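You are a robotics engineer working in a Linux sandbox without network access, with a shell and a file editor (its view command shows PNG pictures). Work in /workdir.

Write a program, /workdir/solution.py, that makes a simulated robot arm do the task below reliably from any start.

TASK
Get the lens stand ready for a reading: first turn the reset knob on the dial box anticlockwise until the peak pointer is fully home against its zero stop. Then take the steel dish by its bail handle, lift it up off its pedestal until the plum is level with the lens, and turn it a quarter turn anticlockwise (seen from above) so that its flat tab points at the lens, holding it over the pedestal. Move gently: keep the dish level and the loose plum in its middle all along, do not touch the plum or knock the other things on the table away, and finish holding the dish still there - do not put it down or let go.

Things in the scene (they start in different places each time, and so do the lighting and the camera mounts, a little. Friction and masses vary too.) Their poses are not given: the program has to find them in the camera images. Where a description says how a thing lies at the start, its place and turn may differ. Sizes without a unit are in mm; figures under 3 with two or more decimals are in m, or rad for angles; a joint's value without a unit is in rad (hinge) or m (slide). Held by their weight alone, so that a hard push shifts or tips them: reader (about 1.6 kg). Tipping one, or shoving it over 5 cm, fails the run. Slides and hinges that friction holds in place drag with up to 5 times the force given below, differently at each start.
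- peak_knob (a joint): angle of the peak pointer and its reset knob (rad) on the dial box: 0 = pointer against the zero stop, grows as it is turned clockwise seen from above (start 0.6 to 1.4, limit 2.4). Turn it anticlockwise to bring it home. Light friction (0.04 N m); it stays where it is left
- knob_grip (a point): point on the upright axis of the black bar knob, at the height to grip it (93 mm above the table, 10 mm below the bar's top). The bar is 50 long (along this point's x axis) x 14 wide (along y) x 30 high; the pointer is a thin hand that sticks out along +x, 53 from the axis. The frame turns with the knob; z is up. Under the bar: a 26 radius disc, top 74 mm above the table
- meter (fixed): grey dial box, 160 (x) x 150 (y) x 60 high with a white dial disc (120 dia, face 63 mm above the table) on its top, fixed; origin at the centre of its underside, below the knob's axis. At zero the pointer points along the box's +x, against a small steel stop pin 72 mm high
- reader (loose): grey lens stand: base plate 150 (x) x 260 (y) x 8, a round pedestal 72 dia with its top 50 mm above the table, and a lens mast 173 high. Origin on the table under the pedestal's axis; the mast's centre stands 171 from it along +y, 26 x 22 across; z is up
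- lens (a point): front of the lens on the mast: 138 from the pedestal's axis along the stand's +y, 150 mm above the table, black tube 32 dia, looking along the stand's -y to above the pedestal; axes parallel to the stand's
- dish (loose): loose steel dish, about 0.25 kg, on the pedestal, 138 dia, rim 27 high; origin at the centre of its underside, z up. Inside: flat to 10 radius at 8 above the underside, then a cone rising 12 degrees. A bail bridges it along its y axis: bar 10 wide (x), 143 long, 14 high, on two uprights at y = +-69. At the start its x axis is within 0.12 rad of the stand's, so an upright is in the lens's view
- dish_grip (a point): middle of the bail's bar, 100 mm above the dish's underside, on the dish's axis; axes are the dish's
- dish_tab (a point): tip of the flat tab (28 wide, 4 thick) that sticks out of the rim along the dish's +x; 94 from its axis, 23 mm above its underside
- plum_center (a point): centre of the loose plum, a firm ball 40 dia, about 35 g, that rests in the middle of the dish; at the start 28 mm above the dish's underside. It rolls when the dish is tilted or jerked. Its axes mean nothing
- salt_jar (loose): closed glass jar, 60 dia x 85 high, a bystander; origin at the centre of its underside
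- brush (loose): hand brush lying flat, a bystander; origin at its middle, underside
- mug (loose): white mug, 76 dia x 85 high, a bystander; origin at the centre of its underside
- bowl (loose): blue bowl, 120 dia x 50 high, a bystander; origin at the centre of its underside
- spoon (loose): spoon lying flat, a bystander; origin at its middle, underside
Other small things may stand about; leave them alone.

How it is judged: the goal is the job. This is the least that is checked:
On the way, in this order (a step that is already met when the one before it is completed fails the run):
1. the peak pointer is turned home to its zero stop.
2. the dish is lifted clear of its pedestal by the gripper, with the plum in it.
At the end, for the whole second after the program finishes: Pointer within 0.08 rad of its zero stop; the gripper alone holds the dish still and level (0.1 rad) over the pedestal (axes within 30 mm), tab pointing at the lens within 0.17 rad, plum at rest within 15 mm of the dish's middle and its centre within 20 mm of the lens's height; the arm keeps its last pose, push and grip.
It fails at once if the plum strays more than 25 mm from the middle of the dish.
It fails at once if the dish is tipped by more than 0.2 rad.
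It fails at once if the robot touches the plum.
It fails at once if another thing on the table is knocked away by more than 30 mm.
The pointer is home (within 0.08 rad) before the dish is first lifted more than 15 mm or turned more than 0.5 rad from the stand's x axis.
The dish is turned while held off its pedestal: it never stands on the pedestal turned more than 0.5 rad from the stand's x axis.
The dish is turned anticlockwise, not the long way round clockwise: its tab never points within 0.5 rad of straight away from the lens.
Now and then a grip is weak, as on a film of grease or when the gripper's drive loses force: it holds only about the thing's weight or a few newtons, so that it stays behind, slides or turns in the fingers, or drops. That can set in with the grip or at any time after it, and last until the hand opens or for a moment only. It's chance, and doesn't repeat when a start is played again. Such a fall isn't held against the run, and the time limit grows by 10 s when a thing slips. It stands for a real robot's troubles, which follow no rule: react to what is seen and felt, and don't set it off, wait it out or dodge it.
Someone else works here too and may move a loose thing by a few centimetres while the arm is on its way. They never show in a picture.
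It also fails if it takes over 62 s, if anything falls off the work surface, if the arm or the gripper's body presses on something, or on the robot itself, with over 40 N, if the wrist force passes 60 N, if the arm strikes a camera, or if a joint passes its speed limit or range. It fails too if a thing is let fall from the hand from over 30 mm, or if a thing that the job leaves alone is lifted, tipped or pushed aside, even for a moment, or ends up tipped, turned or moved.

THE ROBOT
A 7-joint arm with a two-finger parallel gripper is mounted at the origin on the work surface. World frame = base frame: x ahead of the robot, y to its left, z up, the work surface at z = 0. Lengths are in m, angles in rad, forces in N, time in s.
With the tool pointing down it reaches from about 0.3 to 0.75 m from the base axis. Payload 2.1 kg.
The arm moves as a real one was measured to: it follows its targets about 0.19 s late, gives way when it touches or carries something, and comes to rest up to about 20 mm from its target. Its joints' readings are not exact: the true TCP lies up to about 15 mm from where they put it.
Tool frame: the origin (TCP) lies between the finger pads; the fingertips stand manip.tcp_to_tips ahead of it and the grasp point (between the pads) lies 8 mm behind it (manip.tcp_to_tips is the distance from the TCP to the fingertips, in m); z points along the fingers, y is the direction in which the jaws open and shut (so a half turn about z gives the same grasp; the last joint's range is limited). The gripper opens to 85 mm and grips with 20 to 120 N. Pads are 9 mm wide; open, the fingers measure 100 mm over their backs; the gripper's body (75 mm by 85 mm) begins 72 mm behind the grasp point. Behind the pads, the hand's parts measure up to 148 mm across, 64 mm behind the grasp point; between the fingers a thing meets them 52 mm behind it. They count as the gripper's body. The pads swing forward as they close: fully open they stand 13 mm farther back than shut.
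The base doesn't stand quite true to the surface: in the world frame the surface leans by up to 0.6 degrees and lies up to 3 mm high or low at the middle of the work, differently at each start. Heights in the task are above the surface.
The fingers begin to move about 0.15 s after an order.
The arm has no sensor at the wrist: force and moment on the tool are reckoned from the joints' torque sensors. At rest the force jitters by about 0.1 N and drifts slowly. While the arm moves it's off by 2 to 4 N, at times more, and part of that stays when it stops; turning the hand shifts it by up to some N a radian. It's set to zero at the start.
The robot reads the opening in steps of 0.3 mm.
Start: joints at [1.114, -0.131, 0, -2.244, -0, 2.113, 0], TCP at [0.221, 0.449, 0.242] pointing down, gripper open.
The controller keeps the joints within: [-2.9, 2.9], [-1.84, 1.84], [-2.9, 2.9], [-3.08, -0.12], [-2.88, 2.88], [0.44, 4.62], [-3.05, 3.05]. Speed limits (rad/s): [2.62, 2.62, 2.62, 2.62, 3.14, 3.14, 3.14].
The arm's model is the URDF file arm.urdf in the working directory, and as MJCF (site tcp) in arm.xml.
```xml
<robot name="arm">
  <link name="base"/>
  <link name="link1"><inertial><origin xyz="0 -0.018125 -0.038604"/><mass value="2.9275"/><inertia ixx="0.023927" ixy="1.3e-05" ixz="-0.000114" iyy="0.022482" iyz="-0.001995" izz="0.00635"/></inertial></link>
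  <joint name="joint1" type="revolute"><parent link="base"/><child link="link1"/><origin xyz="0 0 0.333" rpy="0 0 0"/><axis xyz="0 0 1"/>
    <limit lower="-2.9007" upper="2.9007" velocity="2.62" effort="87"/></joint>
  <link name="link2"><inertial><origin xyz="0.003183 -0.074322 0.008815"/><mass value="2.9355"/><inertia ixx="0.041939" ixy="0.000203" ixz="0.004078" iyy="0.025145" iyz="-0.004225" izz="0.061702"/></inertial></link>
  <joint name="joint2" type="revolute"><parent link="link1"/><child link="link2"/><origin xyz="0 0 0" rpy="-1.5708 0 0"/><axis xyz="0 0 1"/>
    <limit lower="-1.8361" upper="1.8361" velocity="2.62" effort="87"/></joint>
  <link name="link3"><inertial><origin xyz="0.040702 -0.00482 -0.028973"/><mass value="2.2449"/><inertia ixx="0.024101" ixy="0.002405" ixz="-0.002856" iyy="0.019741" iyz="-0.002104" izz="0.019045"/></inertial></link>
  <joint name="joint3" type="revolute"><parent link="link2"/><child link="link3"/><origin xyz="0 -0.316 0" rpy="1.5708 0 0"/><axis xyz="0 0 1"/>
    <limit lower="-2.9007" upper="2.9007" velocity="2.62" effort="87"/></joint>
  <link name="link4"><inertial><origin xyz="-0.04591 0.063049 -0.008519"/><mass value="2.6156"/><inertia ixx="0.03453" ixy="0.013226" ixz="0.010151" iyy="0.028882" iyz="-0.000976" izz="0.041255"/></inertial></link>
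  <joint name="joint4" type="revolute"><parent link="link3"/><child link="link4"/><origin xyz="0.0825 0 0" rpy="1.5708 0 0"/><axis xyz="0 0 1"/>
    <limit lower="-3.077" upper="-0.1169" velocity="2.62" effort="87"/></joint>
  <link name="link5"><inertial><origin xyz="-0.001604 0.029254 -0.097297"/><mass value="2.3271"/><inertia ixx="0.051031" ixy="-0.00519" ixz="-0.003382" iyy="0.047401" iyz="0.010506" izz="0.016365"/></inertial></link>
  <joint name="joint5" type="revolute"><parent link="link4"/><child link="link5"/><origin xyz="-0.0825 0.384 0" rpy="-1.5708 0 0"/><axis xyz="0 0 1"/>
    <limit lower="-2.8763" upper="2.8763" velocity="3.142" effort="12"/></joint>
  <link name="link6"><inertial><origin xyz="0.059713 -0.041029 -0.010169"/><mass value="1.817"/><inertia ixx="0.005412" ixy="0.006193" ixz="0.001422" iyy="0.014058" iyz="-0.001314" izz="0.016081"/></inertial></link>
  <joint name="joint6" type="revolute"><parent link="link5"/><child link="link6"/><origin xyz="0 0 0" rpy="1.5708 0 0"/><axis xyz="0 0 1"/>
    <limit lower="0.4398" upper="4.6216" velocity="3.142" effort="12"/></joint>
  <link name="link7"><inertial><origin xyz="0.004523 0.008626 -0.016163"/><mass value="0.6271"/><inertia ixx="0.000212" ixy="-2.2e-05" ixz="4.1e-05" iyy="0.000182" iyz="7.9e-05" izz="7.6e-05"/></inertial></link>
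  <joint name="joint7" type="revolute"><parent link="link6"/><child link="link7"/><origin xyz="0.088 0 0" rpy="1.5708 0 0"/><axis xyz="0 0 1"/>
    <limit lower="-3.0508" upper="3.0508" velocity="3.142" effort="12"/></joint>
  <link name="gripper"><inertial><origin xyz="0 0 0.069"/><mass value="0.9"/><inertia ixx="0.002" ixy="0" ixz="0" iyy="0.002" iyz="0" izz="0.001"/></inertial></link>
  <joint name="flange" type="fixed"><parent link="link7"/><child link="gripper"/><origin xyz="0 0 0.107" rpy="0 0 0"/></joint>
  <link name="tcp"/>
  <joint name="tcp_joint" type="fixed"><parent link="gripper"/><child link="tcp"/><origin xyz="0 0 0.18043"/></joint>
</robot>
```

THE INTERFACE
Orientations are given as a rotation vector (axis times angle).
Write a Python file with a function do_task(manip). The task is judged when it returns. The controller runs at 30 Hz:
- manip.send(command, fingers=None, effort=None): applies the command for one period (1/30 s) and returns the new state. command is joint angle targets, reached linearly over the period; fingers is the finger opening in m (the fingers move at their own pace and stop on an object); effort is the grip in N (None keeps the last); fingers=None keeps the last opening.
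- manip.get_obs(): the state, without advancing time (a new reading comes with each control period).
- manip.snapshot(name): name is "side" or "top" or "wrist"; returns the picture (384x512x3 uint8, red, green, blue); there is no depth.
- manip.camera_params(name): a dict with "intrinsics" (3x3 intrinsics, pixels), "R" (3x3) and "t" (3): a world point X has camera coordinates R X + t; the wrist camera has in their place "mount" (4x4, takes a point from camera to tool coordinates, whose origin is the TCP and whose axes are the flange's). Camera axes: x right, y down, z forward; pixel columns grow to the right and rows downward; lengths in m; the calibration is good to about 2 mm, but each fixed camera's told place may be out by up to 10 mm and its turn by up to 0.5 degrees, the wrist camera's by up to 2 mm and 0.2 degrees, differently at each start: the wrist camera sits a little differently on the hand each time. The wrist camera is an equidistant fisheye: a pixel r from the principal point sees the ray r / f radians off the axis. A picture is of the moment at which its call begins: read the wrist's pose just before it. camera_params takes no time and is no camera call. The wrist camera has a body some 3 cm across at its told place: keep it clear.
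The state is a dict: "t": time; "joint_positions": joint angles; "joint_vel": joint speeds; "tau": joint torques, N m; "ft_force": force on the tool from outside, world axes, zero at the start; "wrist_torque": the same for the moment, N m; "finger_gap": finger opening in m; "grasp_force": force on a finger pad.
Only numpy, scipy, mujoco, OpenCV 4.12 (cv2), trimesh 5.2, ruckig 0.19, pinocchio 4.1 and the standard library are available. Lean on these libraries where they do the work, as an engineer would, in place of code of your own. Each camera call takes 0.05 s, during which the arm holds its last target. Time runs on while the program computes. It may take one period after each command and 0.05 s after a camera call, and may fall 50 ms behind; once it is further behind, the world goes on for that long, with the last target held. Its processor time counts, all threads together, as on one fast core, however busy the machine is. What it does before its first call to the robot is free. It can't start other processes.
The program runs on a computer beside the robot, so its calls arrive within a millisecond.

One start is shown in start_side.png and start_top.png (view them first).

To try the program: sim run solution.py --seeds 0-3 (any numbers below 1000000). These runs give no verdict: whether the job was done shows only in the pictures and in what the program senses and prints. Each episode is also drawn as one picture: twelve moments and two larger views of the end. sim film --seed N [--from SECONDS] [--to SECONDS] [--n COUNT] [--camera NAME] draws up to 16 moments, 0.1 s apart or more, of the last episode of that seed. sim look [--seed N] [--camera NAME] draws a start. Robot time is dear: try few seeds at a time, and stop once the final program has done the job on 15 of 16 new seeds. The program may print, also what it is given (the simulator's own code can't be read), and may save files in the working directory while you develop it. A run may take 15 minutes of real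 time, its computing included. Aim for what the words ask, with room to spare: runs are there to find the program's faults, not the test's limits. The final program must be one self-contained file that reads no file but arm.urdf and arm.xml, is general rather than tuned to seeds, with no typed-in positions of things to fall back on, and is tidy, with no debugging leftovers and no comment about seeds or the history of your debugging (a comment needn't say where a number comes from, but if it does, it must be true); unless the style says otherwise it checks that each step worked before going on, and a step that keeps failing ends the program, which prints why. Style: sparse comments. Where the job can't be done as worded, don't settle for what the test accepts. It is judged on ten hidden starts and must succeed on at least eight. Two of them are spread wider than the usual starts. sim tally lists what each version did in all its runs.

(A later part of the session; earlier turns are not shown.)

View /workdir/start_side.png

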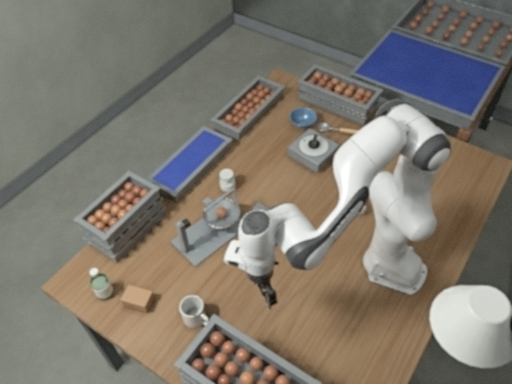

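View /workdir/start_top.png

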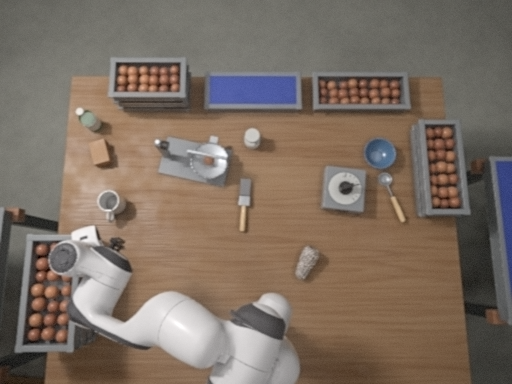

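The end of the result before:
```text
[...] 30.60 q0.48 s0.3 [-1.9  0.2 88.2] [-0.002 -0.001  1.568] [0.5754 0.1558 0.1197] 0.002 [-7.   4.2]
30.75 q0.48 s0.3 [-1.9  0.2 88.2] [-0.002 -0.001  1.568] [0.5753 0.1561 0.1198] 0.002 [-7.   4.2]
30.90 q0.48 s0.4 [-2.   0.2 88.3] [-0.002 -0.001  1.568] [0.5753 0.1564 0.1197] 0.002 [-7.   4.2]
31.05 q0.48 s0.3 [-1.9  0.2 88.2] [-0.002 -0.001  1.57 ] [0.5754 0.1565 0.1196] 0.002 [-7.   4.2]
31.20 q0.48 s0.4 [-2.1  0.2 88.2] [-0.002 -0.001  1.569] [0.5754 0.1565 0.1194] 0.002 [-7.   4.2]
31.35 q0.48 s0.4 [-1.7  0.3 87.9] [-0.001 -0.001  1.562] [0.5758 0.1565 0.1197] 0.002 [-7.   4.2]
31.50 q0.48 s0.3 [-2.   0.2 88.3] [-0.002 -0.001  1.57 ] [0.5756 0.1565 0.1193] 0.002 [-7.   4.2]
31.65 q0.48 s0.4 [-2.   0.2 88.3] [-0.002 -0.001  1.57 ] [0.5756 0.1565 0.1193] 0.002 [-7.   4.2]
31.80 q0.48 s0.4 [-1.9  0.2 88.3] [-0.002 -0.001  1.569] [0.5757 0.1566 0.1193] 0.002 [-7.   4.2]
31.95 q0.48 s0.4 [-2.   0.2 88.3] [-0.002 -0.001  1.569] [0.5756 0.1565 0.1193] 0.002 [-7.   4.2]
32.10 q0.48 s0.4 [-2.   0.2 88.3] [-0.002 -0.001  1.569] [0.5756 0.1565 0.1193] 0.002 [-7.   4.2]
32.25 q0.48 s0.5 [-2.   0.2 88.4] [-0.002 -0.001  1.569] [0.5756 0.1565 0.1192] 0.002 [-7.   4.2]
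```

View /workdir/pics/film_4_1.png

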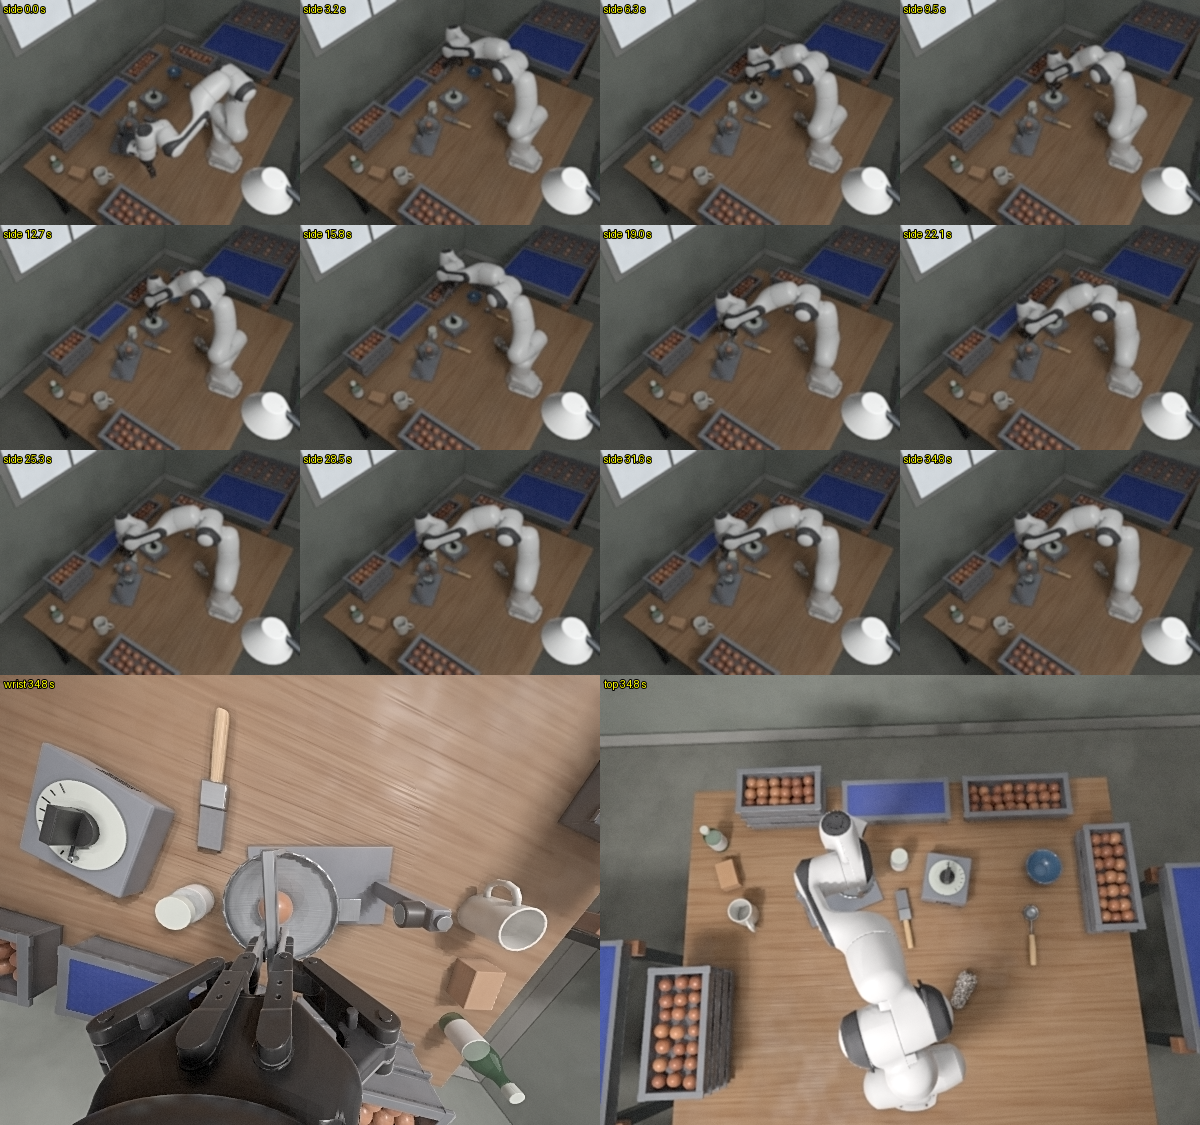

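```bash
cd /workdir; sim run dev/run.py --seeds 2-3; sim run dev/run.py --seeds 13; sim run dev/run.py --seeds 21
```

```text
seed 2: ran (45.62 s, 0.38 s of it while the program computed)
  peaks (forces smoothed over 0.04 s; joint_speed as a share of its limit): {'wrist_N': 6.22, 'joint_speed': 0.4}
  printed:
      2.8 s  pointer at 1.151 rad
     15.2 s  pointer at 0.014 rad
     25.1 s  the dish slipped; gripping it afresh
     43.2 s  dish off by [-0.2 -1.  -0.6] mm, tab by -0.003 rad, tilt 0.006 rad, plum 7.3 mm from the middle
     43.2 s  done
    rec 67495
seed 3: ran (36.23 s, 0.33 s of it while the program computed)
  peaks (forces smoothed over 0.04 s; joint_speed as a share of its limit): {'wrist_N': 6.15, 'joint_speed': 0.58}
  printed:
      3.8 s  pointer at 1.128 rad
     15.9 s  pointer at 0.018 rad
     33.7 s  dish off by [0.7 0.4 1.2] mm, tab by 0.007 rad, tilt 0.007 rad, plum 6.4 mm from the middle
     33.7 s  done
    rec 47006
seed 2 drawn, picture: /workdir/pics/film_6_2.png
seed 3 drawn, picture: /workdir/pics/film_6_3.png
2 run
seed 13: ran (33.22 s, 0.28 s of it while the program computed)
  peaks (forces smoothed over 0.04 s; joint_speed as a share of its limit): {'wrist_N': 5.91, 'joint_speed': 0.68}
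  printed:
      3.3 s  pointer at 0.695 rad
     13.9 s  pointer at -0.004 rad
     30.7 s  dish off by [ 0.5 -2.1 -1.5] mm, tab by -0.001 rad, tilt 0.005 rad, plum 6.0 mm from the middle
     30.7 s  done
    rec 63521
seed 13 drawn, picture: /workdir/pics/film_7_13.png
1 run
seed 21: ran (33.59 s, 0.26 s of it while the program computed)
  peaks (forces smoothed over 0.04 s; joint_speed as a share of its limit): {'wrist_N': 6.93, 'joint_speed': 0.41}
  printed:
      2.6 s  pointer at 0.793 rad
     14.5 s  pointer at -0.063 rad
     31.1 s  dish off by [1.3 1.1 0. ] mm, tab by 0.003 rad, tilt 0.008 rad, plum 7.7 mm from the middle
     31.1 s  done
    rec 96882
seed 21 drawn, picture: /workdir/pics/film_8_21.png
1 run
```

```bash
cd /workdir; python -c "
exec(open('dev/show.py').read())
d=load(67495);track(d,21,33,6);d['hold']=d['hold'][:22];hold(d)
ims=[]
for n in (41349,67495,47006,63521,96882):
    d=load(n);V=dict(views(d)); print(n,max(h[2] for h in d['hold'][-60:]),min(h[1] for h in d['hold']))
    h=d['hold'][-1]; ims.append(draw(V[min(V,key=lambda t:abs(t-h[0]))],[(DISH,h[4],())],3)[200:860,100:860])
V=dict(views(d)); v=V[min(V,key=lambda t:abs(t-14.5))]; m,_=survey(View(d['shots'][0][2],d['top']['intrinsics'],np.linalg.inv(np.block([[d['top']['R'],d['top']['t'][:,None]],[np.zeros(3),1]])),False)); T,a=find_meter(v,m); print(a); ims.append(draw(v,[(METER,T,())],3)[100:760,100:860])
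sheet(ims,3)"
```

View /workdir/dev/m.png

```text
21.16 [ 0.549  -0.3019  0.1656 -1.8808] [ 0.6 -0.6  7.7] [-0.001  0.002] -0.003 [-2.2  0.7 -0. ] 0.04 70.1 0
21.36 [ 0.549  -0.3011  0.1472 -1.8787] [ 0.1 -1.1 21.1] [ 0.003 -0.   ] -0.003 [-1.7  0.3  1. ] 0.02 70.1 0
21.56 [ 0.549  -0.3004  0.1376 -1.8765] [-1.8 -0.5 12.6] [0.002 0.   ] -0.003 [-1.7  0.   0.8] 0.04 70.1 0
21.76 [ 0.5491 -0.3001  0.1371 -1.8757] [-1.   0.9 -2.5] [-0.003  0.003] -0.001 [-1.8 -0.1  0.6] 0.07 70.1 0
21.96 [ 0.5491 -0.3001  0.1371 -1.8757] [-0.2  1.3 -3.9] [-0.002  0.002] 0.000 [-1.7 -0.8  1. ] 0.11 70.1 0
22.16 [ 0.5491 -0.3001  0.1371 -1.8757] [-0.5  0.4 -3.8] [-0.001  0.001] -0.000 [-1.7 -0.5  0.6] 0.08 70.1 0
22.36 [ 0.5491 -0.3001  0.1371 -1.8757] [-0.4  0.2 -3.3] [-0.001  0.001] -0.000 [-1.5 -0.3  0.3] 0.06 70.1 0
22.56 [ 0.5491 -0.3001  0.1371 -1.8757] [ 0.1  0.3 -2. ] [ 0.001 -0.   ] 0.000 [-1.8 -0.9 -0.5] 0.13 70.1 0
22.81 [ 0.5491 -0.3001  0.1371 -1.8757] [ 0.2 -0.  -1.2] [ 0.002 -0.001] 0.000 [-1.8 -0.9 -0.6] 0.12 70.1 0
23.01 [ 0.5491 -0.3001  0.1371 -1.8757] [ 0.2 -0.1 -1.2] [ 0.002 -0.001] 0.000 [-1.8 -0.9 -0.7] 0.12 59.3 0
23.21 [ 0.5491 -0.3001  0.1371 -1.8757] [ 0.2 -0.1 -1.2] [ 0.002 -0.001] 0.000 [-1.9 -0.8 -0.6] 0.12 29.3 0
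23.41 [ 0.5491 -0.3001  0.1371 -1.8757] [ 0.2 -0.1 -1.2] [ 0.002 -0.001] 0.000 [-1.9 -0.8 -0.5] 0.12 15.6 0
23.61 [ 0.5491 -0.3001  0.1371 -1.8757] [ 0.2 -0.3 -1.1] [ 0.002 -0.001] -0.000 [-2.8 -0.4 -0.8] 0.12 10.1 0
23.81 [ 0.5491 -0.3001  0.1371 -1.8757] [ 0.2 -0.3 -0.9] [ 0.003 -0.001] -0.000 [-2.7 -0.8 -0.1] 0.14 7.5 80
24.11 [ 0.549  -0.3001  0.1373 -1.8757] [ 0.3 -0.3 -1. ] [ 0.003 -0.001] 0.000 [-2.  -0.8 -1.5] 0.12 8.2 52
24.41 [ 0.5488 -0.2999  0.139  -1.8757] [ 0.5 -0.4 -2.7] [ 0.003 -0.001] 0.000 [-2.  -1.  -1.8] 0.13 8.2 52
24.71 [ 0.5487 -0.2998  0.1438 -1.8757] [ 0.4  0.2 -5.6] [ 0.002 -0.001] 0.001 [-1.8 -1.5 -3.7] 0.15 8.2 51
25.01 [ 0.5485 -0.2996  0.1517 -1.8757] [ 1.  -0.3 -5.1] [-0.001  0.001] 0.001 [-1.8 -1.3 -3.8] 0.15 8.2 51
25.26 [ 0.5485 -0.2989  0.1597 -1.8764] [ 2.1 -1.6 -6.6] [-0.001  0.   ] 0.001 [-1.3 -0.7 -5.2] 0.10 8.2 51
25.46 [ 0.5485 -0.2976  0.1506 -1.8774] [ 2.3 -2.1  7.6] [ 0.001 -0.001] 0.004 [-2.4 -0.6 -4.2] 0.11 8.2 51
25.66 [ 0.5485 -0.2963  0.1404 -1.8784] [-0.9  0.  12.1] [-0.007  0.003] 0.006 [-1.4 -1.  -2.1] 0.12 8.2 51
25.86 [ 0.5485 -0.2962  0.1402 -1.8786] [-2.4  1.3  0.6] [-0.008  0.003] 0.003 [-1.5 -0.4 -3. ] 0.08 8.2 51
26.06 [ 0.5485 -0.2962  0.1402 -1.8786] [-1.4  0.6 -2.3] [-0.005  0.001] 0.002 [-1.1  0.1 -2.2] 0.04 8.2 51
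26.26 [ 0.5485 -0.2962  0.1402 -1.8786] [-1.2  0.5 -2.2] [-0.004  0.001] 0.001 [-1.6 -0.  -0.6] 0.06 10.1 0
26.46 [ 0.5485 -0.2962  0.1402 -1.8786] [ 0.2 -0.3 -0.8] [ 0.    -0.001] 0.001 [-1.7 -0.3 -0.4] 0.08 17.6 0
26.66 [ 0.5485 -0.2962  0.1402 -1.8786] [ 0.6 -0.5 -0.4] [ 0.001 -0.002] 0.001 [-2.1 -0.7 -0.6] 0.12 46.9 0
26.86 [ 0.5485 -0.2962  0.1454 -1.8786] [ 0.8 -0.7 -5.2] [ 0.001 -0.002] 0.001 [-2.5 -0.9 -0.9] 0.13 70.1 0
27.06 [ 0.5485 -0.2962  0.1649 -1.8786] [  3.4  -2.  -16.1] [ 0.006 -0.004] 0.001 [-1.9 -1.3 -2.1] 0.16 70.1 0
27.26 [ 0.5485 -0.2962  0.1884 -1.8786] [  3.4  -2.  -19.2] [ 0.004 -0.003] 0.000 [-2.1 -0.7 -1.6] 0.11 70.1 0
27.46 [ 0.5485 -0.2962  0.1993 -1.8786] [ 1.8 -1.2 -6.6] [ 0.005 -0.004] 0.000 [-2.3 -1.2 -0.7] 0.16 70.1 0
27.66 [ 0.5485 -0.2962  0.2002 -1.8785] [ 0.4 -0.4  4.4] [ 0.006 -0.004] -0.000 [-1.8 -0.7 -0.1] 0.12 70.1 0
27.86 [ 0.5487 -0.297   0.2148 -1.8747] [ -0.8   0.9 -10.2] [ 0.003 -0.003] -0.004 [-1.4 -0.8 -0.6] 0.10 70.1 0
28.06 [ 0.5491 -0.2987  0.2461 -1.8664] [ -0.7   2.3 -32.9] [-0.003  0.001] -0.012 [-1.5  0.3 -3. ] 0.03 70.1 0
28.26 [ 0.5493 -0.2994  0.2598 -1.8628] [  1.2   0.7 -15.8] [-0.001 -0.   ] -0.009 [-1.7 -0.4 -0.9] 0.08 70.1 0
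28.46 [ 0.5494 -0.2994  0.26   -1.8627] [-0.3 -1.1  6.6] [ 0.007 -0.004] -0.004 [-1.1 -0.4 -0.1] 0.06 70.1 0
28.66 [ 0.5494 -0.2994  0.26   -1.8627] [-1.  -0.8  5.8] [ 0.004 -0.003] -0.003 [-0.6 -0.7  0.1] 0.07 70.1 0
29.01 [ 0.5493 -0.2994  0.259  -1.8629] [-1.4 -0.6  2.5] [-0.002  0.   ] -0.002 [-0.4 -0.4  1.4] 0.05 70.1 0
29.21 [ 0.5488 -0.2996  0.2467 -1.8651] [-1.4  0.1 12.8] [-0.003  0.001] 0.001 [-0.5 -1.1  2.2] 0.10 70.1 0
29.41 [ 0.5477 -0.3     0.2201 -1.8699] [-0.4  0.6 24.3] [-0.004  0.001] 0.005 [-2.1 -0.2  2. ] 0.08 70.1 0
29.61 [ 0.5465 -0.3005  0.192  -1.8749] [ 1.  -0.4 24.3] [-0.003  0.001] 0.009 [-2.1  0.2  1.7] 0.05 70.1 0
29.81 [ 0.5458 -0.3007  0.1767 -1.8777] [ 0.  -0.7 10.7] [-0.005  0.002] 0.006 [-2.4 -0.4  1.2] 0.10 70.1 0
30.01 [ 0.5457 -0.3007  0.1747 -1.878 ] [-0.7 -0.1 -1.6] [-0.005  0.003] 0.003 [-3.1 -0.7  0.7] 0.16 70.1 0
30.26 [ 0.5458 -0.3006  0.1727 -1.8777] [-0.1 -0.2 -0.3] [-0.003  0.001] 0.001 [-3.  -0.6  0.9] 0.13 70.1 0
30.46 [ 0.5463 -0.3     0.1586 -1.8751] [-0.2 -1.  13.4] [-0.001  0.   ] -0.001 [-3.2 -0.7  1.3] 0.15 70.1 0
30.66 [ 0.5469 -0.2992  0.1408 -1.8718] [-1.4 -0.7 21. ] [ 0.003 -0.001] -0.004 [-2.9 -0.8  1.6] 0.16 70.1 0
30.86 [ 0.5471 -0.299   0.1351 -1.8708] [-1.8  0.4  5.9] [-0.     0.001] -0.003 [-2.1 -0.4  0.2] 0.09 70.1 0
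31.06 [ 0.5471 -0.299   0.1351 -1.8708] [-1.2  0.3 -4.6] [-0.003  0.003] -0.003 [-1.7 -0.8  0.6] 0.11 70.1 0
31.26 [ 0.5471 -0.299   0.1351 -1.8708] [-0.7  0.1 -4.4] [-0.001  0.002] -0.003 [-2.  -0.7  0.7] 0.10 70.1 0
31.46 [ 0.5471 -0.299   0.1351 -1.8708] [-0.6  0.  -4.1] [-0.001  0.002] -0.003 [-2.  -0.6  0.5] 0.11 70.1 0
31.66 [ 0.5471 -0.299   0.1351 -1.8708] [-0.1  0.  -2.8] [0.001 0.001] -0.002 [-2.1 -0.4  0. ] 0.09 70.1 0
31.86 [ 0.5471 -0.299   0.1351 -1.8708] [ 0.4  0.1 -1.6] [ 0.003 -0.   ] -0.002 [-2.   0.  -0.6] 0.07 70.1 0
32.11 [ 0.5471 -0.299   0.1351 -1.8708] [ 0.5  0.1 -1.4] [ 0.003 -0.   ] -0.002 [-2.1 -0.2 -0.7] 0.07 70.1 0
32.31 [ 0.5471 -0.299   0.1351 -1.8708] [ 0.5  0.1 -1.4] [ 0.003 -0.   ] -0.002 [-2.1 -0.1 -0.8] 0.07 49.2 0
32.51 [ 0.5471 -0.299   0.1351 -1.8708] [ 0.5  0.1 -1.4] [ 0.003 -0.   ] -0.002 [-2.2 -0.1 -1. ] 0.08 19.9 0
32.71 [ 0.5471 -0.299   0.1351 -1.8708] [ 0.5  0.1 -1.4] [ 0.003 -0.   ] -0.002 [-3.3  0.3  0.2] 0.07 13.7 1
32.91 [ 0.5471 -0.299   0.1351 -1.8708] [ 0.5  0.2 -1.2] [ 0.003 -0.001] -0.002 [-3.1  0.2  0.4] 0.08 8.8 36
24.02 q0.56 s0.1 [-0.6 -1.6 88.4] [-0.003 -0.001  1.576] [ 0.5513 -0.3004  0.0479] 0.004 [3. 0.]
24.18 q0.56 s0.4 [-0.5 -1.9 88.8] [-0.002 -0.002  1.577] [ 0.5515 -0.3005  0.0475] 0.004 [3. 0.]
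24.32 q0.55 s0.2 [-0.7 -1.8 88.6] [-0.002 -0.002  1.575] [ 0.5515 -0.3004  0.0477] 0.004 [3. 0.]
24.48 q0.56 s0.4 [-0.5 -1.9 88.7] [-0.002 -0.002  1.578] [ 0.5516 -0.3005  0.0476] 0.004 [3. 0.]
24.62 q0.55 s1.4 [ 0.3 -1.7 89.5] [-0.002 -0.002  1.578] [ 0.5512 -0.3009  0.0475] 0.004 [ 3.5 -0.1]
24.77 q0.54 s3.7 [ 2.1 -2.1 90.8] [-0.002 -0.002  1.584] [ 0.5503 -0.3021  0.0489] 0.003 [ 4.5 -0.6]
24.93 q0.55 s5.0 [ 3.1 -2.1 91.7] [-0.002 -0.001  1.588] [ 0.55   -0.3031  0.0524] 0.002 [ 3.5 -0.1]
25.07 q0.55 s5.0 [ 3.1 -2.2 91.7] [-0.002 -0.002  1.587] [ 0.5512 -0.3038  0.0569] 0.002 [2.5 2. ]
33.26 q0.56 s0.7 [-1.2 -1.9 86.2] [-0.002 -0.004  1.575] [ 0.5502 -0.2982  0.0479] 0.006 [4.  5.5]
33.41 q0.56 s0.6 [-1.4 -2.  85.8] [-0.002 -0.004  1.576] [ 0.5503 -0.298   0.0483] 0.006 [4.5 5.5]
33.56 q0.56 s0.5 [-1.4 -2.  85.7] [-0.002 -0.004  1.577] [ 0.5503 -0.298   0.0484] 0.006 [4.  5.5]
33.71 q0.57 s0.6 [-1.6 -1.9 85.5] [-0.002 -0.003  1.576] [ 0.5504 -0.2979  0.0486] 0.005 [4.5 5.5]
33.86 q0.55 s1.7 [-0.9 -1.8 87.3] [-0.002 -0.004  1.573] [ 0.5497 -0.2982  0.0475] 0.004 [3.5 5.4]
34.01 q0.55 s1.7 [-0.9 -1.8 87.2] [-0.002 -0.004  1.574] [ 0.5495 -0.2981  0.0505] 0.003 [3.5 5.4]
34.16 q0.55 s1.8 [-0.9 -1.8 87.3] [-0.002 -0.004  1.574] [ 0.5505 -0.2986  0.0552] 0.003 [3.5 5.4]
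34.31 q0.55 s1.8 [-0.9 -1.8 87.4] [-0.002 -0.004  1.573] [ 0.5513 -0.2991  0.0591] 0.003 [3.5 5.4]
34.46 q0.56 s1.8 [-1.  -1.7 87.4] [-0.002 -0.004  1.572] [ 0.551  -0.2987  0.0626] 0.003 [3.5 5.5]
34.61 q0.56 s1.8 [-1.  -1.7 87.3] [-0.002 -0.004  1.572] [ 0.5505 -0.2984  0.0672] 0.003 [3.5 5.5]
34.76 q0.56 s2.0 [-0.8 -1.8 87.5] [-0.002 -0.004  1.574] [ 0.5503 -0.2985  0.0726] 0.003 [3.5 5.5]
34.91 q0.56 s1.8 [-1.1 -1.7 87.3] [-0.002 -0.004  1.572] [ 0.5503 -0.2982  0.0783] 0.003 [3.5 5.4]
35.06 q0.56 s1.9 [-1.1 -1.7 87.4] [-0.002 -0.004  1.572] [ 0.5502 -0.2982  0.083 ] 0.003 [3.5 5.5]
35.21 q0.56 s2.1 [-0.8 -1.8 87.6] [-0.002 -0.004  1.574] [ 0.5501 -0.2983  0.0875] 0.003 [3.5 5.4]
41349 0.003046225068139953 0.4772163424936212
67495 0.0022605947840337497 0.4530245142650355
47006 0.0018282710680540815 0.5216345573755321
63521 0.001920902591085755 0.5321105044703092
96882 0.001807989175835877 0.5474727281185104
-0.0704627808660598
```

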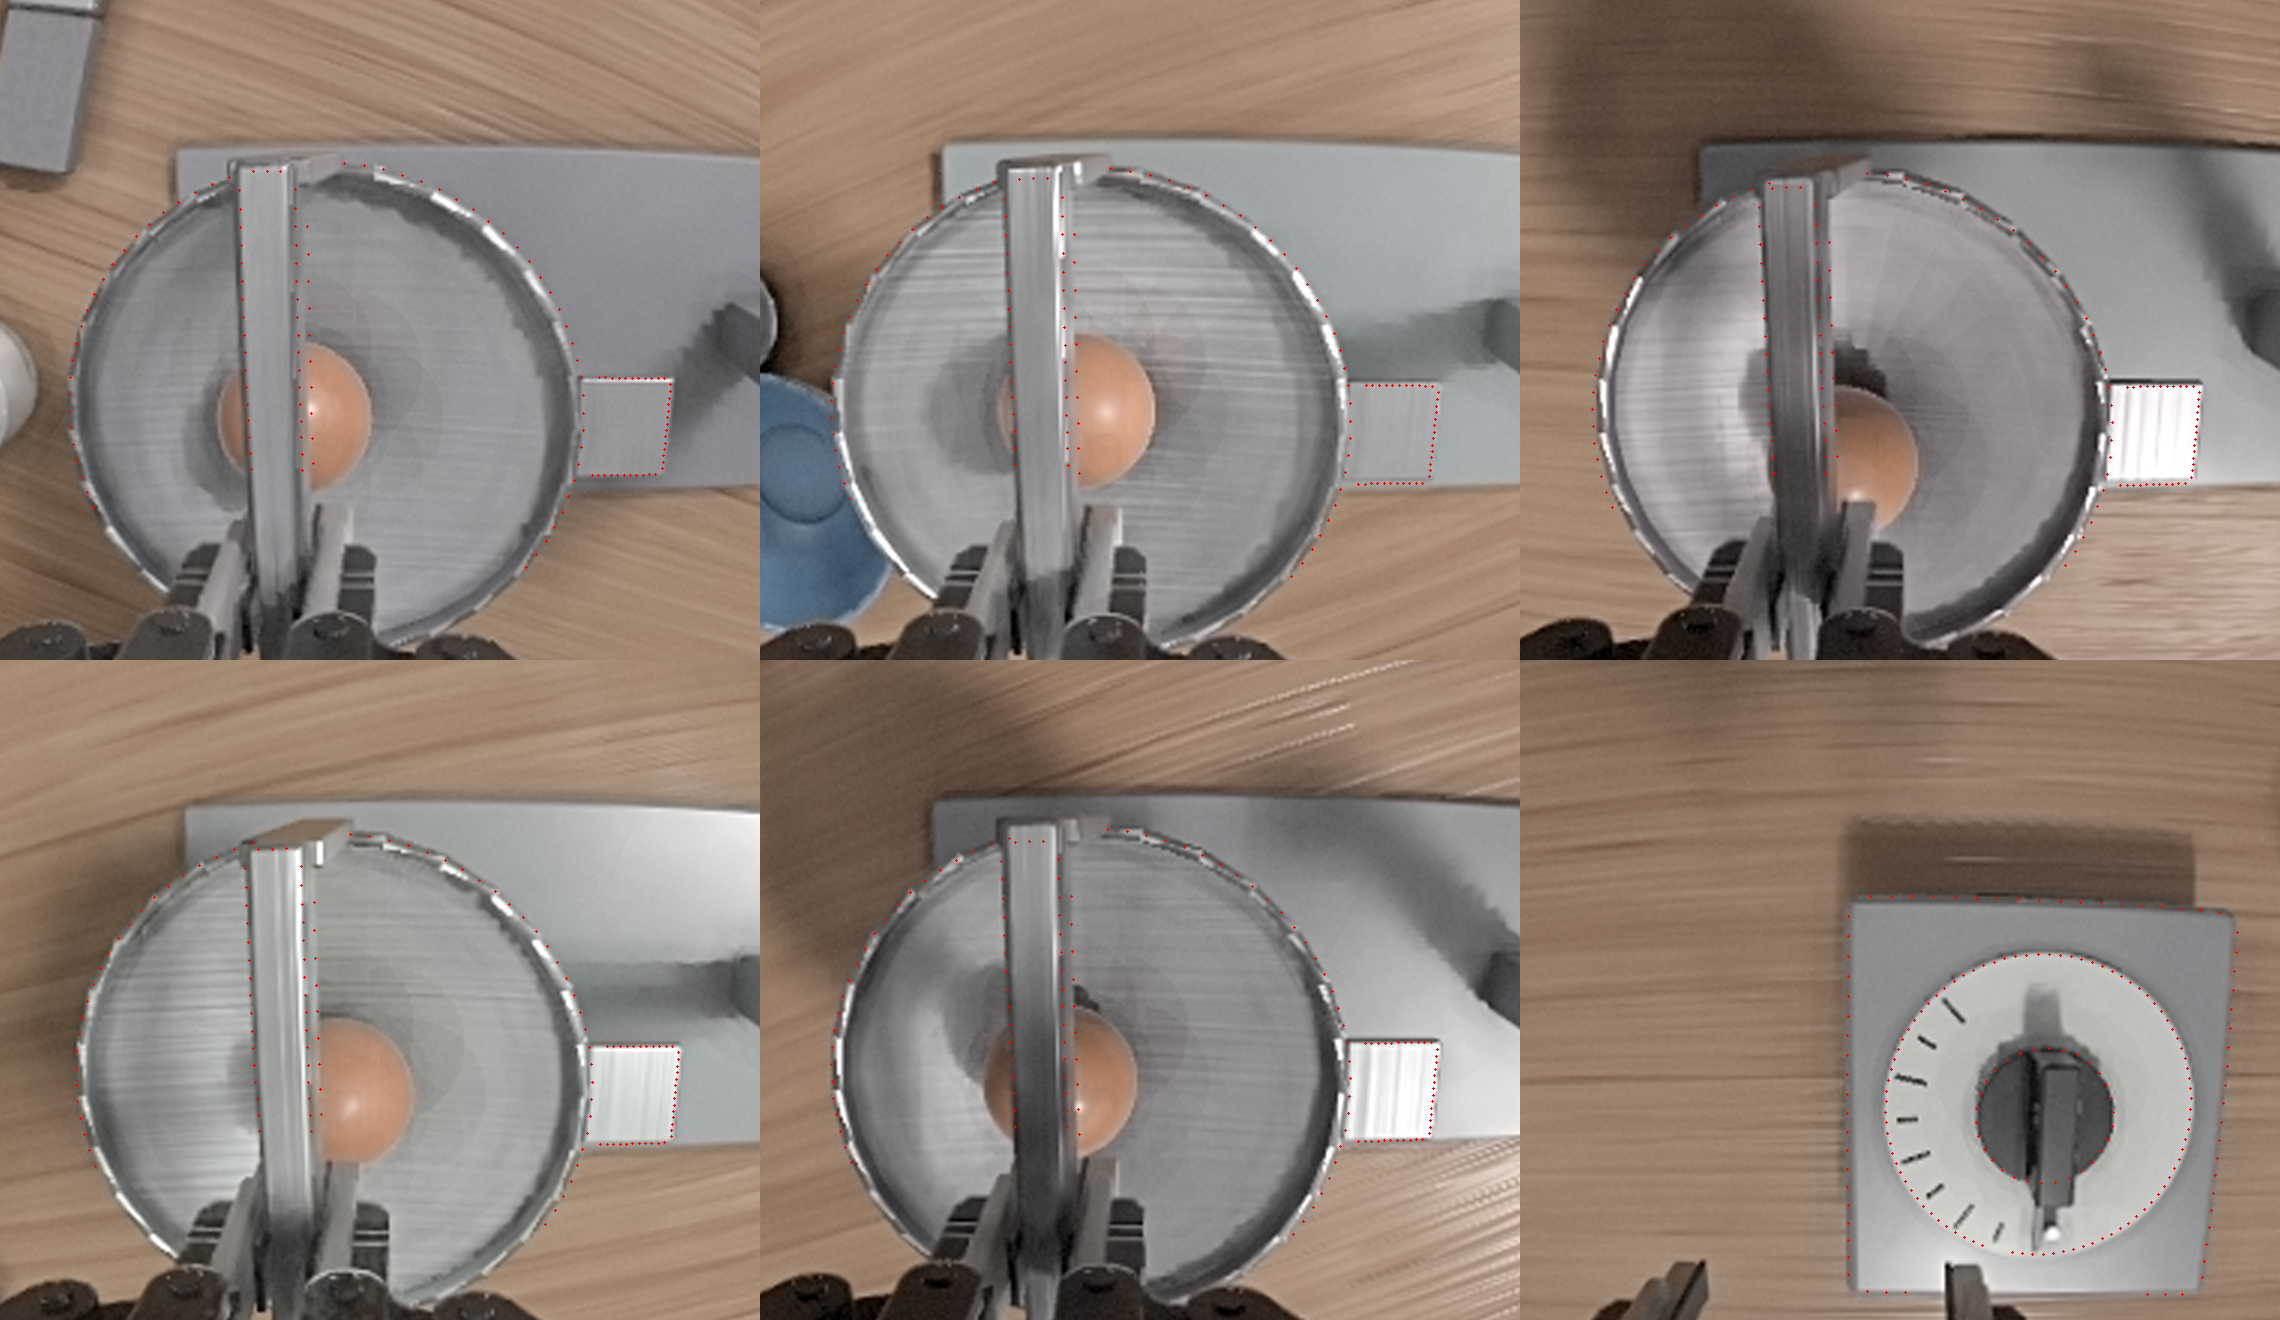

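```bash
cd /workdir; cat >> dev/show.py <<'E'
def rough(d): return survey(View(d['shots'][0][2],d['top']['intrinsics'],np.linalg.inv(np.block([[d['top']['R'],d['top']['t'][:,None]],[np.zeros(3),1]])),False))
ALL=(57884,41349,67495,47006,63521,96882)
E
cat > dev/t5.py <<'E'
exec(open('dev/show.py').read())
KNOB=Part([rectangle(-0.025,0.025,-0.0065,0.0065,0.103,0.002),line((.029,-.0015,.069),(.053,-.0015,.069),.001),line((.029,.0015,.069),(.053,.0015,.069),.001)],[("box",".025 .007 .015","0 0 .088")])
ims=[]
for n in ALL:
    d=load(n);V=views(d);m,s=rough(d); print(n)
    for i in (0,2):
        v=V[i][1];T,a=find_meter(v,m); A=np.arange(-.3,2.6,.01); sc=v.match(KNOB,[T@pose(yaw=-x) for x in A],slack=0); b=A[sc.argmax()]
        T2,_=v.fit(METER,T,pivot_z=DIAL_Z,lean=.05)
        print('  knob %.3f edge %.3f sc %.2f next %.2f'%(a,b,sc.max(),sc[np.abs(A-b)>.1].max()),T2[:2,2]); ims.append(draw(v,[(KNOB,T@pose(yaw=-b),())],4)[:,:]); c=(v.project(apply(T,(0,0,.07)))*4-(360,0)).astype(int); ims[-1]=ims[-1][c[1]-220:c[1]+220,c[0]-220:c[0]+220]
    S,D_=find_reader(V[3][1],s)
    for t,v in V[3:7]:
        S2,q=v.fit(STAND,S,[(DISH,D_)],lean=.05,rise=.02); D1,_=refine_dish(v,D_); D2,q2=v.fit(DISH,D1,(),(5,4,3,2,2),RIM_Z,lean=.05)
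        print('  %.1f'%t,S2[:3,3],S2[:2,2],'| bar',apply(D1,(0,0,.1)),apply(D2,(0,0,.1)),D2[:2,2],apply(np.linalg.inv(v.tool)@D2,(0,0,.1)),'%.2f'%q2)
sheet(ims,4)
E
python dev/t5.py
```

View /workdir/dev/m.png

```text
57884
  knob 1.036 edge 1.040 sc 0.32 next 0.25 [-0.0158  0.0098]
  knob 0.005 edge 0.000 sc 0.30 next 0.28 [-0.0066  0.0144]
  17.7 [ 0.5253 -0.1709  0.0025] [-0.0029  0.0196] | bar [ 0.5267 -0.1695  0.1534] [ 0.526  -0.1691  0.1474] [-0.0289  0.025 ] [0.0155 0.0005 0.1173] 0.59
  19.7 [ 0.5247 -0.1683  0.0017] [-0.0077  0.0142] | bar [ 0.5259 -0.1668  0.1535] [ 0.5256 -0.1661  0.1524] [-0.0177  0.0139] [-0.0028  0.0046  0.0307] 0.61
  21.6 [ 0.525  -0.1668  0.002 ] [-0.0081  0.0131] | bar [ 0.5267 -0.1666  0.1545] [ 0.5261 -0.1647  0.1529] [-0.0158  0.0176] [-0.0014 -0.0008 -0.0115] 0.61
  22.7 [ 0.5249 -0.1669  0.0018] [-0.0071  0.0128] | bar [ 0.5282 -0.1671  0.1536] [ 0.5271 -0.1654  0.1491] [-0.0278  0.0206] [-0.0009 -0.0001 -0.0058] 0.62
41349
  knob 0.903 edge 0.910 sc 0.31 next 0.23 [0.0149 0.0051]
  knob -0.004 edge -0.010 sc 0.30 next 0.21 [0.0091 0.0082]
  17.2 [ 0.5794  0.1555 -0.0035] [-0.0181  0.0029] | bar [0.5762 0.1549 0.1484] [0.5756 0.1554 0.1435] [-0.0371  0.0209] [ 0.0288 -0.0101  0.1153] 0.57
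  19.1 [ 0.5766  0.1567 -0.0027] [-0.0166  0.0065] | bar [0.5741 0.1565 0.1485] [0.5731 0.1574 0.1456] [-0.0226  0.0118] [-0.0035  0.0018  0.0289] 0.56
  21.0 [ 0.5765  0.1574 -0.0027] [-0.0009  0.0126] | bar [0.5748 0.1557 0.1479] [0.5728 0.1587 0.1472] [-0.0223  0.021 ] [-0.0028  0.0006 -0.0099] 0.55
  22.2 [ 0.5764  0.1575 -0.0029] [-0.0008  0.0106] | bar [0.5753 0.1557 0.1477] [0.5722 0.1586 0.1466] [-0.0278  0.0071] [-0.0029  0.0014 -0.0089] 0.57
67495
  knob 1.151 edge 1.160 sc 0.31 next 0.25 [-0.0227 -0.0017]
  knob 0.015 edge 0.010 sc 0.36 next 0.28 [-0.0185  0.0023]
  19.5 [ 0.5497 -0.3028 -0.0042] [-0.0136  0.0253] | bar [ 0.5495 -0.3026  0.1472] [ 0.5487 -0.3006  0.1415] [-0.0263  0.0491] [0.0166 0.0074 0.1161] 0.54
  20.8 [ 0.5495 -0.2996 -0.0043] [-0.0072  0.0168] | bar [ 0.5491 -0.3001  0.1471] [ 0.5488 -0.2988  0.1431] [-0.0173  0.0356] [-0.0028  0.0007  0.03  ] 0.55
  22.7 [ 0.5496 -0.2988 -0.0039] [0.0016 0.0146] | bar [ 0.549  -0.3015  0.1467] [ 0.5492 -0.2991  0.1458] [-0.0093  0.0242] [-0.0008  0.0004 -0.01  ] 0.54
  23.9 [ 0.5495 -0.2988 -0.0042] [0.0021 0.0146] | bar [ 0.5508 -0.3025  0.1455] [ 0.5509 -0.3     0.1445] [-0.009   0.0198] [-0.0009 -0.0014 -0.0082] 0.55
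47006
  knob 1.128 edge 1.120 sc 0.30 next 0.27 [-0.0246  0.0221]
  knob 0.017 edge 0.010 sc 0.31 next 0.27 [-0.027   0.0116]
  18.8 [ 0.4784  0.3078 -0.0018] [-0.0223  0.0145] | bar [0.4715 0.3052 0.1449] [0.4718 0.3058 0.1488] [-0.0266 -0.0034] [-0.0032 -0.0084  0.1088] 0.55
  20.7 [ 0.4765  0.3096 -0.0026] [-0.0158  0.0079] | bar [0.4704 0.3067 0.1477] [0.4701 0.3069 0.149 ] [-0.0244 -0.0005] [-0.0024  0.0009  0.0236] 0.53
  22.5 [ 0.4759  0.3099 -0.0023] [-0.0033  0.011 ] | bar [0.4705 0.3068 0.1496] [0.4694 0.3075 0.1491] [-0.0246 -0.0032] [-0.0008  0.0018 -0.0126] 0.52
  23.7 [ 0.4763  0.31   -0.0019] [0.0031 0.0165] | bar [0.4735 0.3057 0.1479] [0.4727 0.3083 0.1498] [-0.0162  0.002 ] [-0.0008 -0.0017 -0.0126] 0.54
63521
  knob 0.695 edge 0.700 sc 0.29 next 0.20 [0.0103 0.0008]
  knob -0.005 edge 0.000 sc 0.31 next 0.22 [-0.0021  0.0004]
  16.2 [ 0.4056  0.3035 -0.0008] [-0.0102  0.0096] | bar [0.4052 0.3    0.1507] [0.4047 0.3002 0.1521] [-0.0257  0.0012] [ 0.0105 -0.0062  0.1066] 0.57
  17.4 [0.4024 0.3043 0.0001] [-0.0187  0.0064] | bar [0.4031 0.3006 0.1512] [0.4016 0.3008 0.152 ] [-0.0275 -0.0011] [-0.0017  0.0032  0.0249] 0.55
  19.3 [0.4014 0.3046 0.0002] [0.0012 0.0043] | bar [0.4025 0.3005 0.1529] [0.4009 0.3016 0.1522] [-0.0237  0.0095] [-0.0001  0.0028 -0.0129] 0.55
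  20.5 [ 0.4015  0.3047 -0.0003] [0.0006 0.0008] | bar [0.4049 0.3    0.1527] [0.4047 0.3009 0.1533] [-0.011   0.0007] [ 0.0003 -0.0014 -0.0131] 0.57
96882
  knob 0.793 edge 0.730 sc 0.30 next 0.27 [-0.0188 -0.0221]
  knob -0.070 edge 0.010 sc 0.28 next 0.22 [-0.0262  0.0205]
  16.9 [ 0.5127 -0.2107  0.0001] [0.005  0.0301] | bar [ 0.5119 -0.2119  0.1509] [ 0.5118 -0.2097  0.153 ] [-0.0107  0.024 ] [ 0.0251 -0.0056  0.1054] 0.53
  18.3 [ 0.5113 -0.2072  0.0006] [0.0196 0.0313] | bar [ 0.51   -0.2095  0.1506] [ 0.5102 -0.2071  0.1524] [-0.0082  0.0257] [-0.0057  0.0022  0.024 ] 0.54
  20.2 [ 0.5116 -0.206   0.0014] [0.0143 0.0331] | bar [ 0.5111 -0.2093  0.1506] [ 0.511  -0.2064  0.1525] [-0.0028  0.0274] [-0.0031 -0.0006 -0.014 ] 0.53
  21.4 [ 0.5116 -0.2061  0.0012] [0.0125 0.0326] | bar [ 0.5116 -0.2109  0.1511] [ 0.5122 -0.2124  0.1533] [ 0.0061 -0.0203] [ 0.0025 -0.0023 -0.0136] 0.56
```

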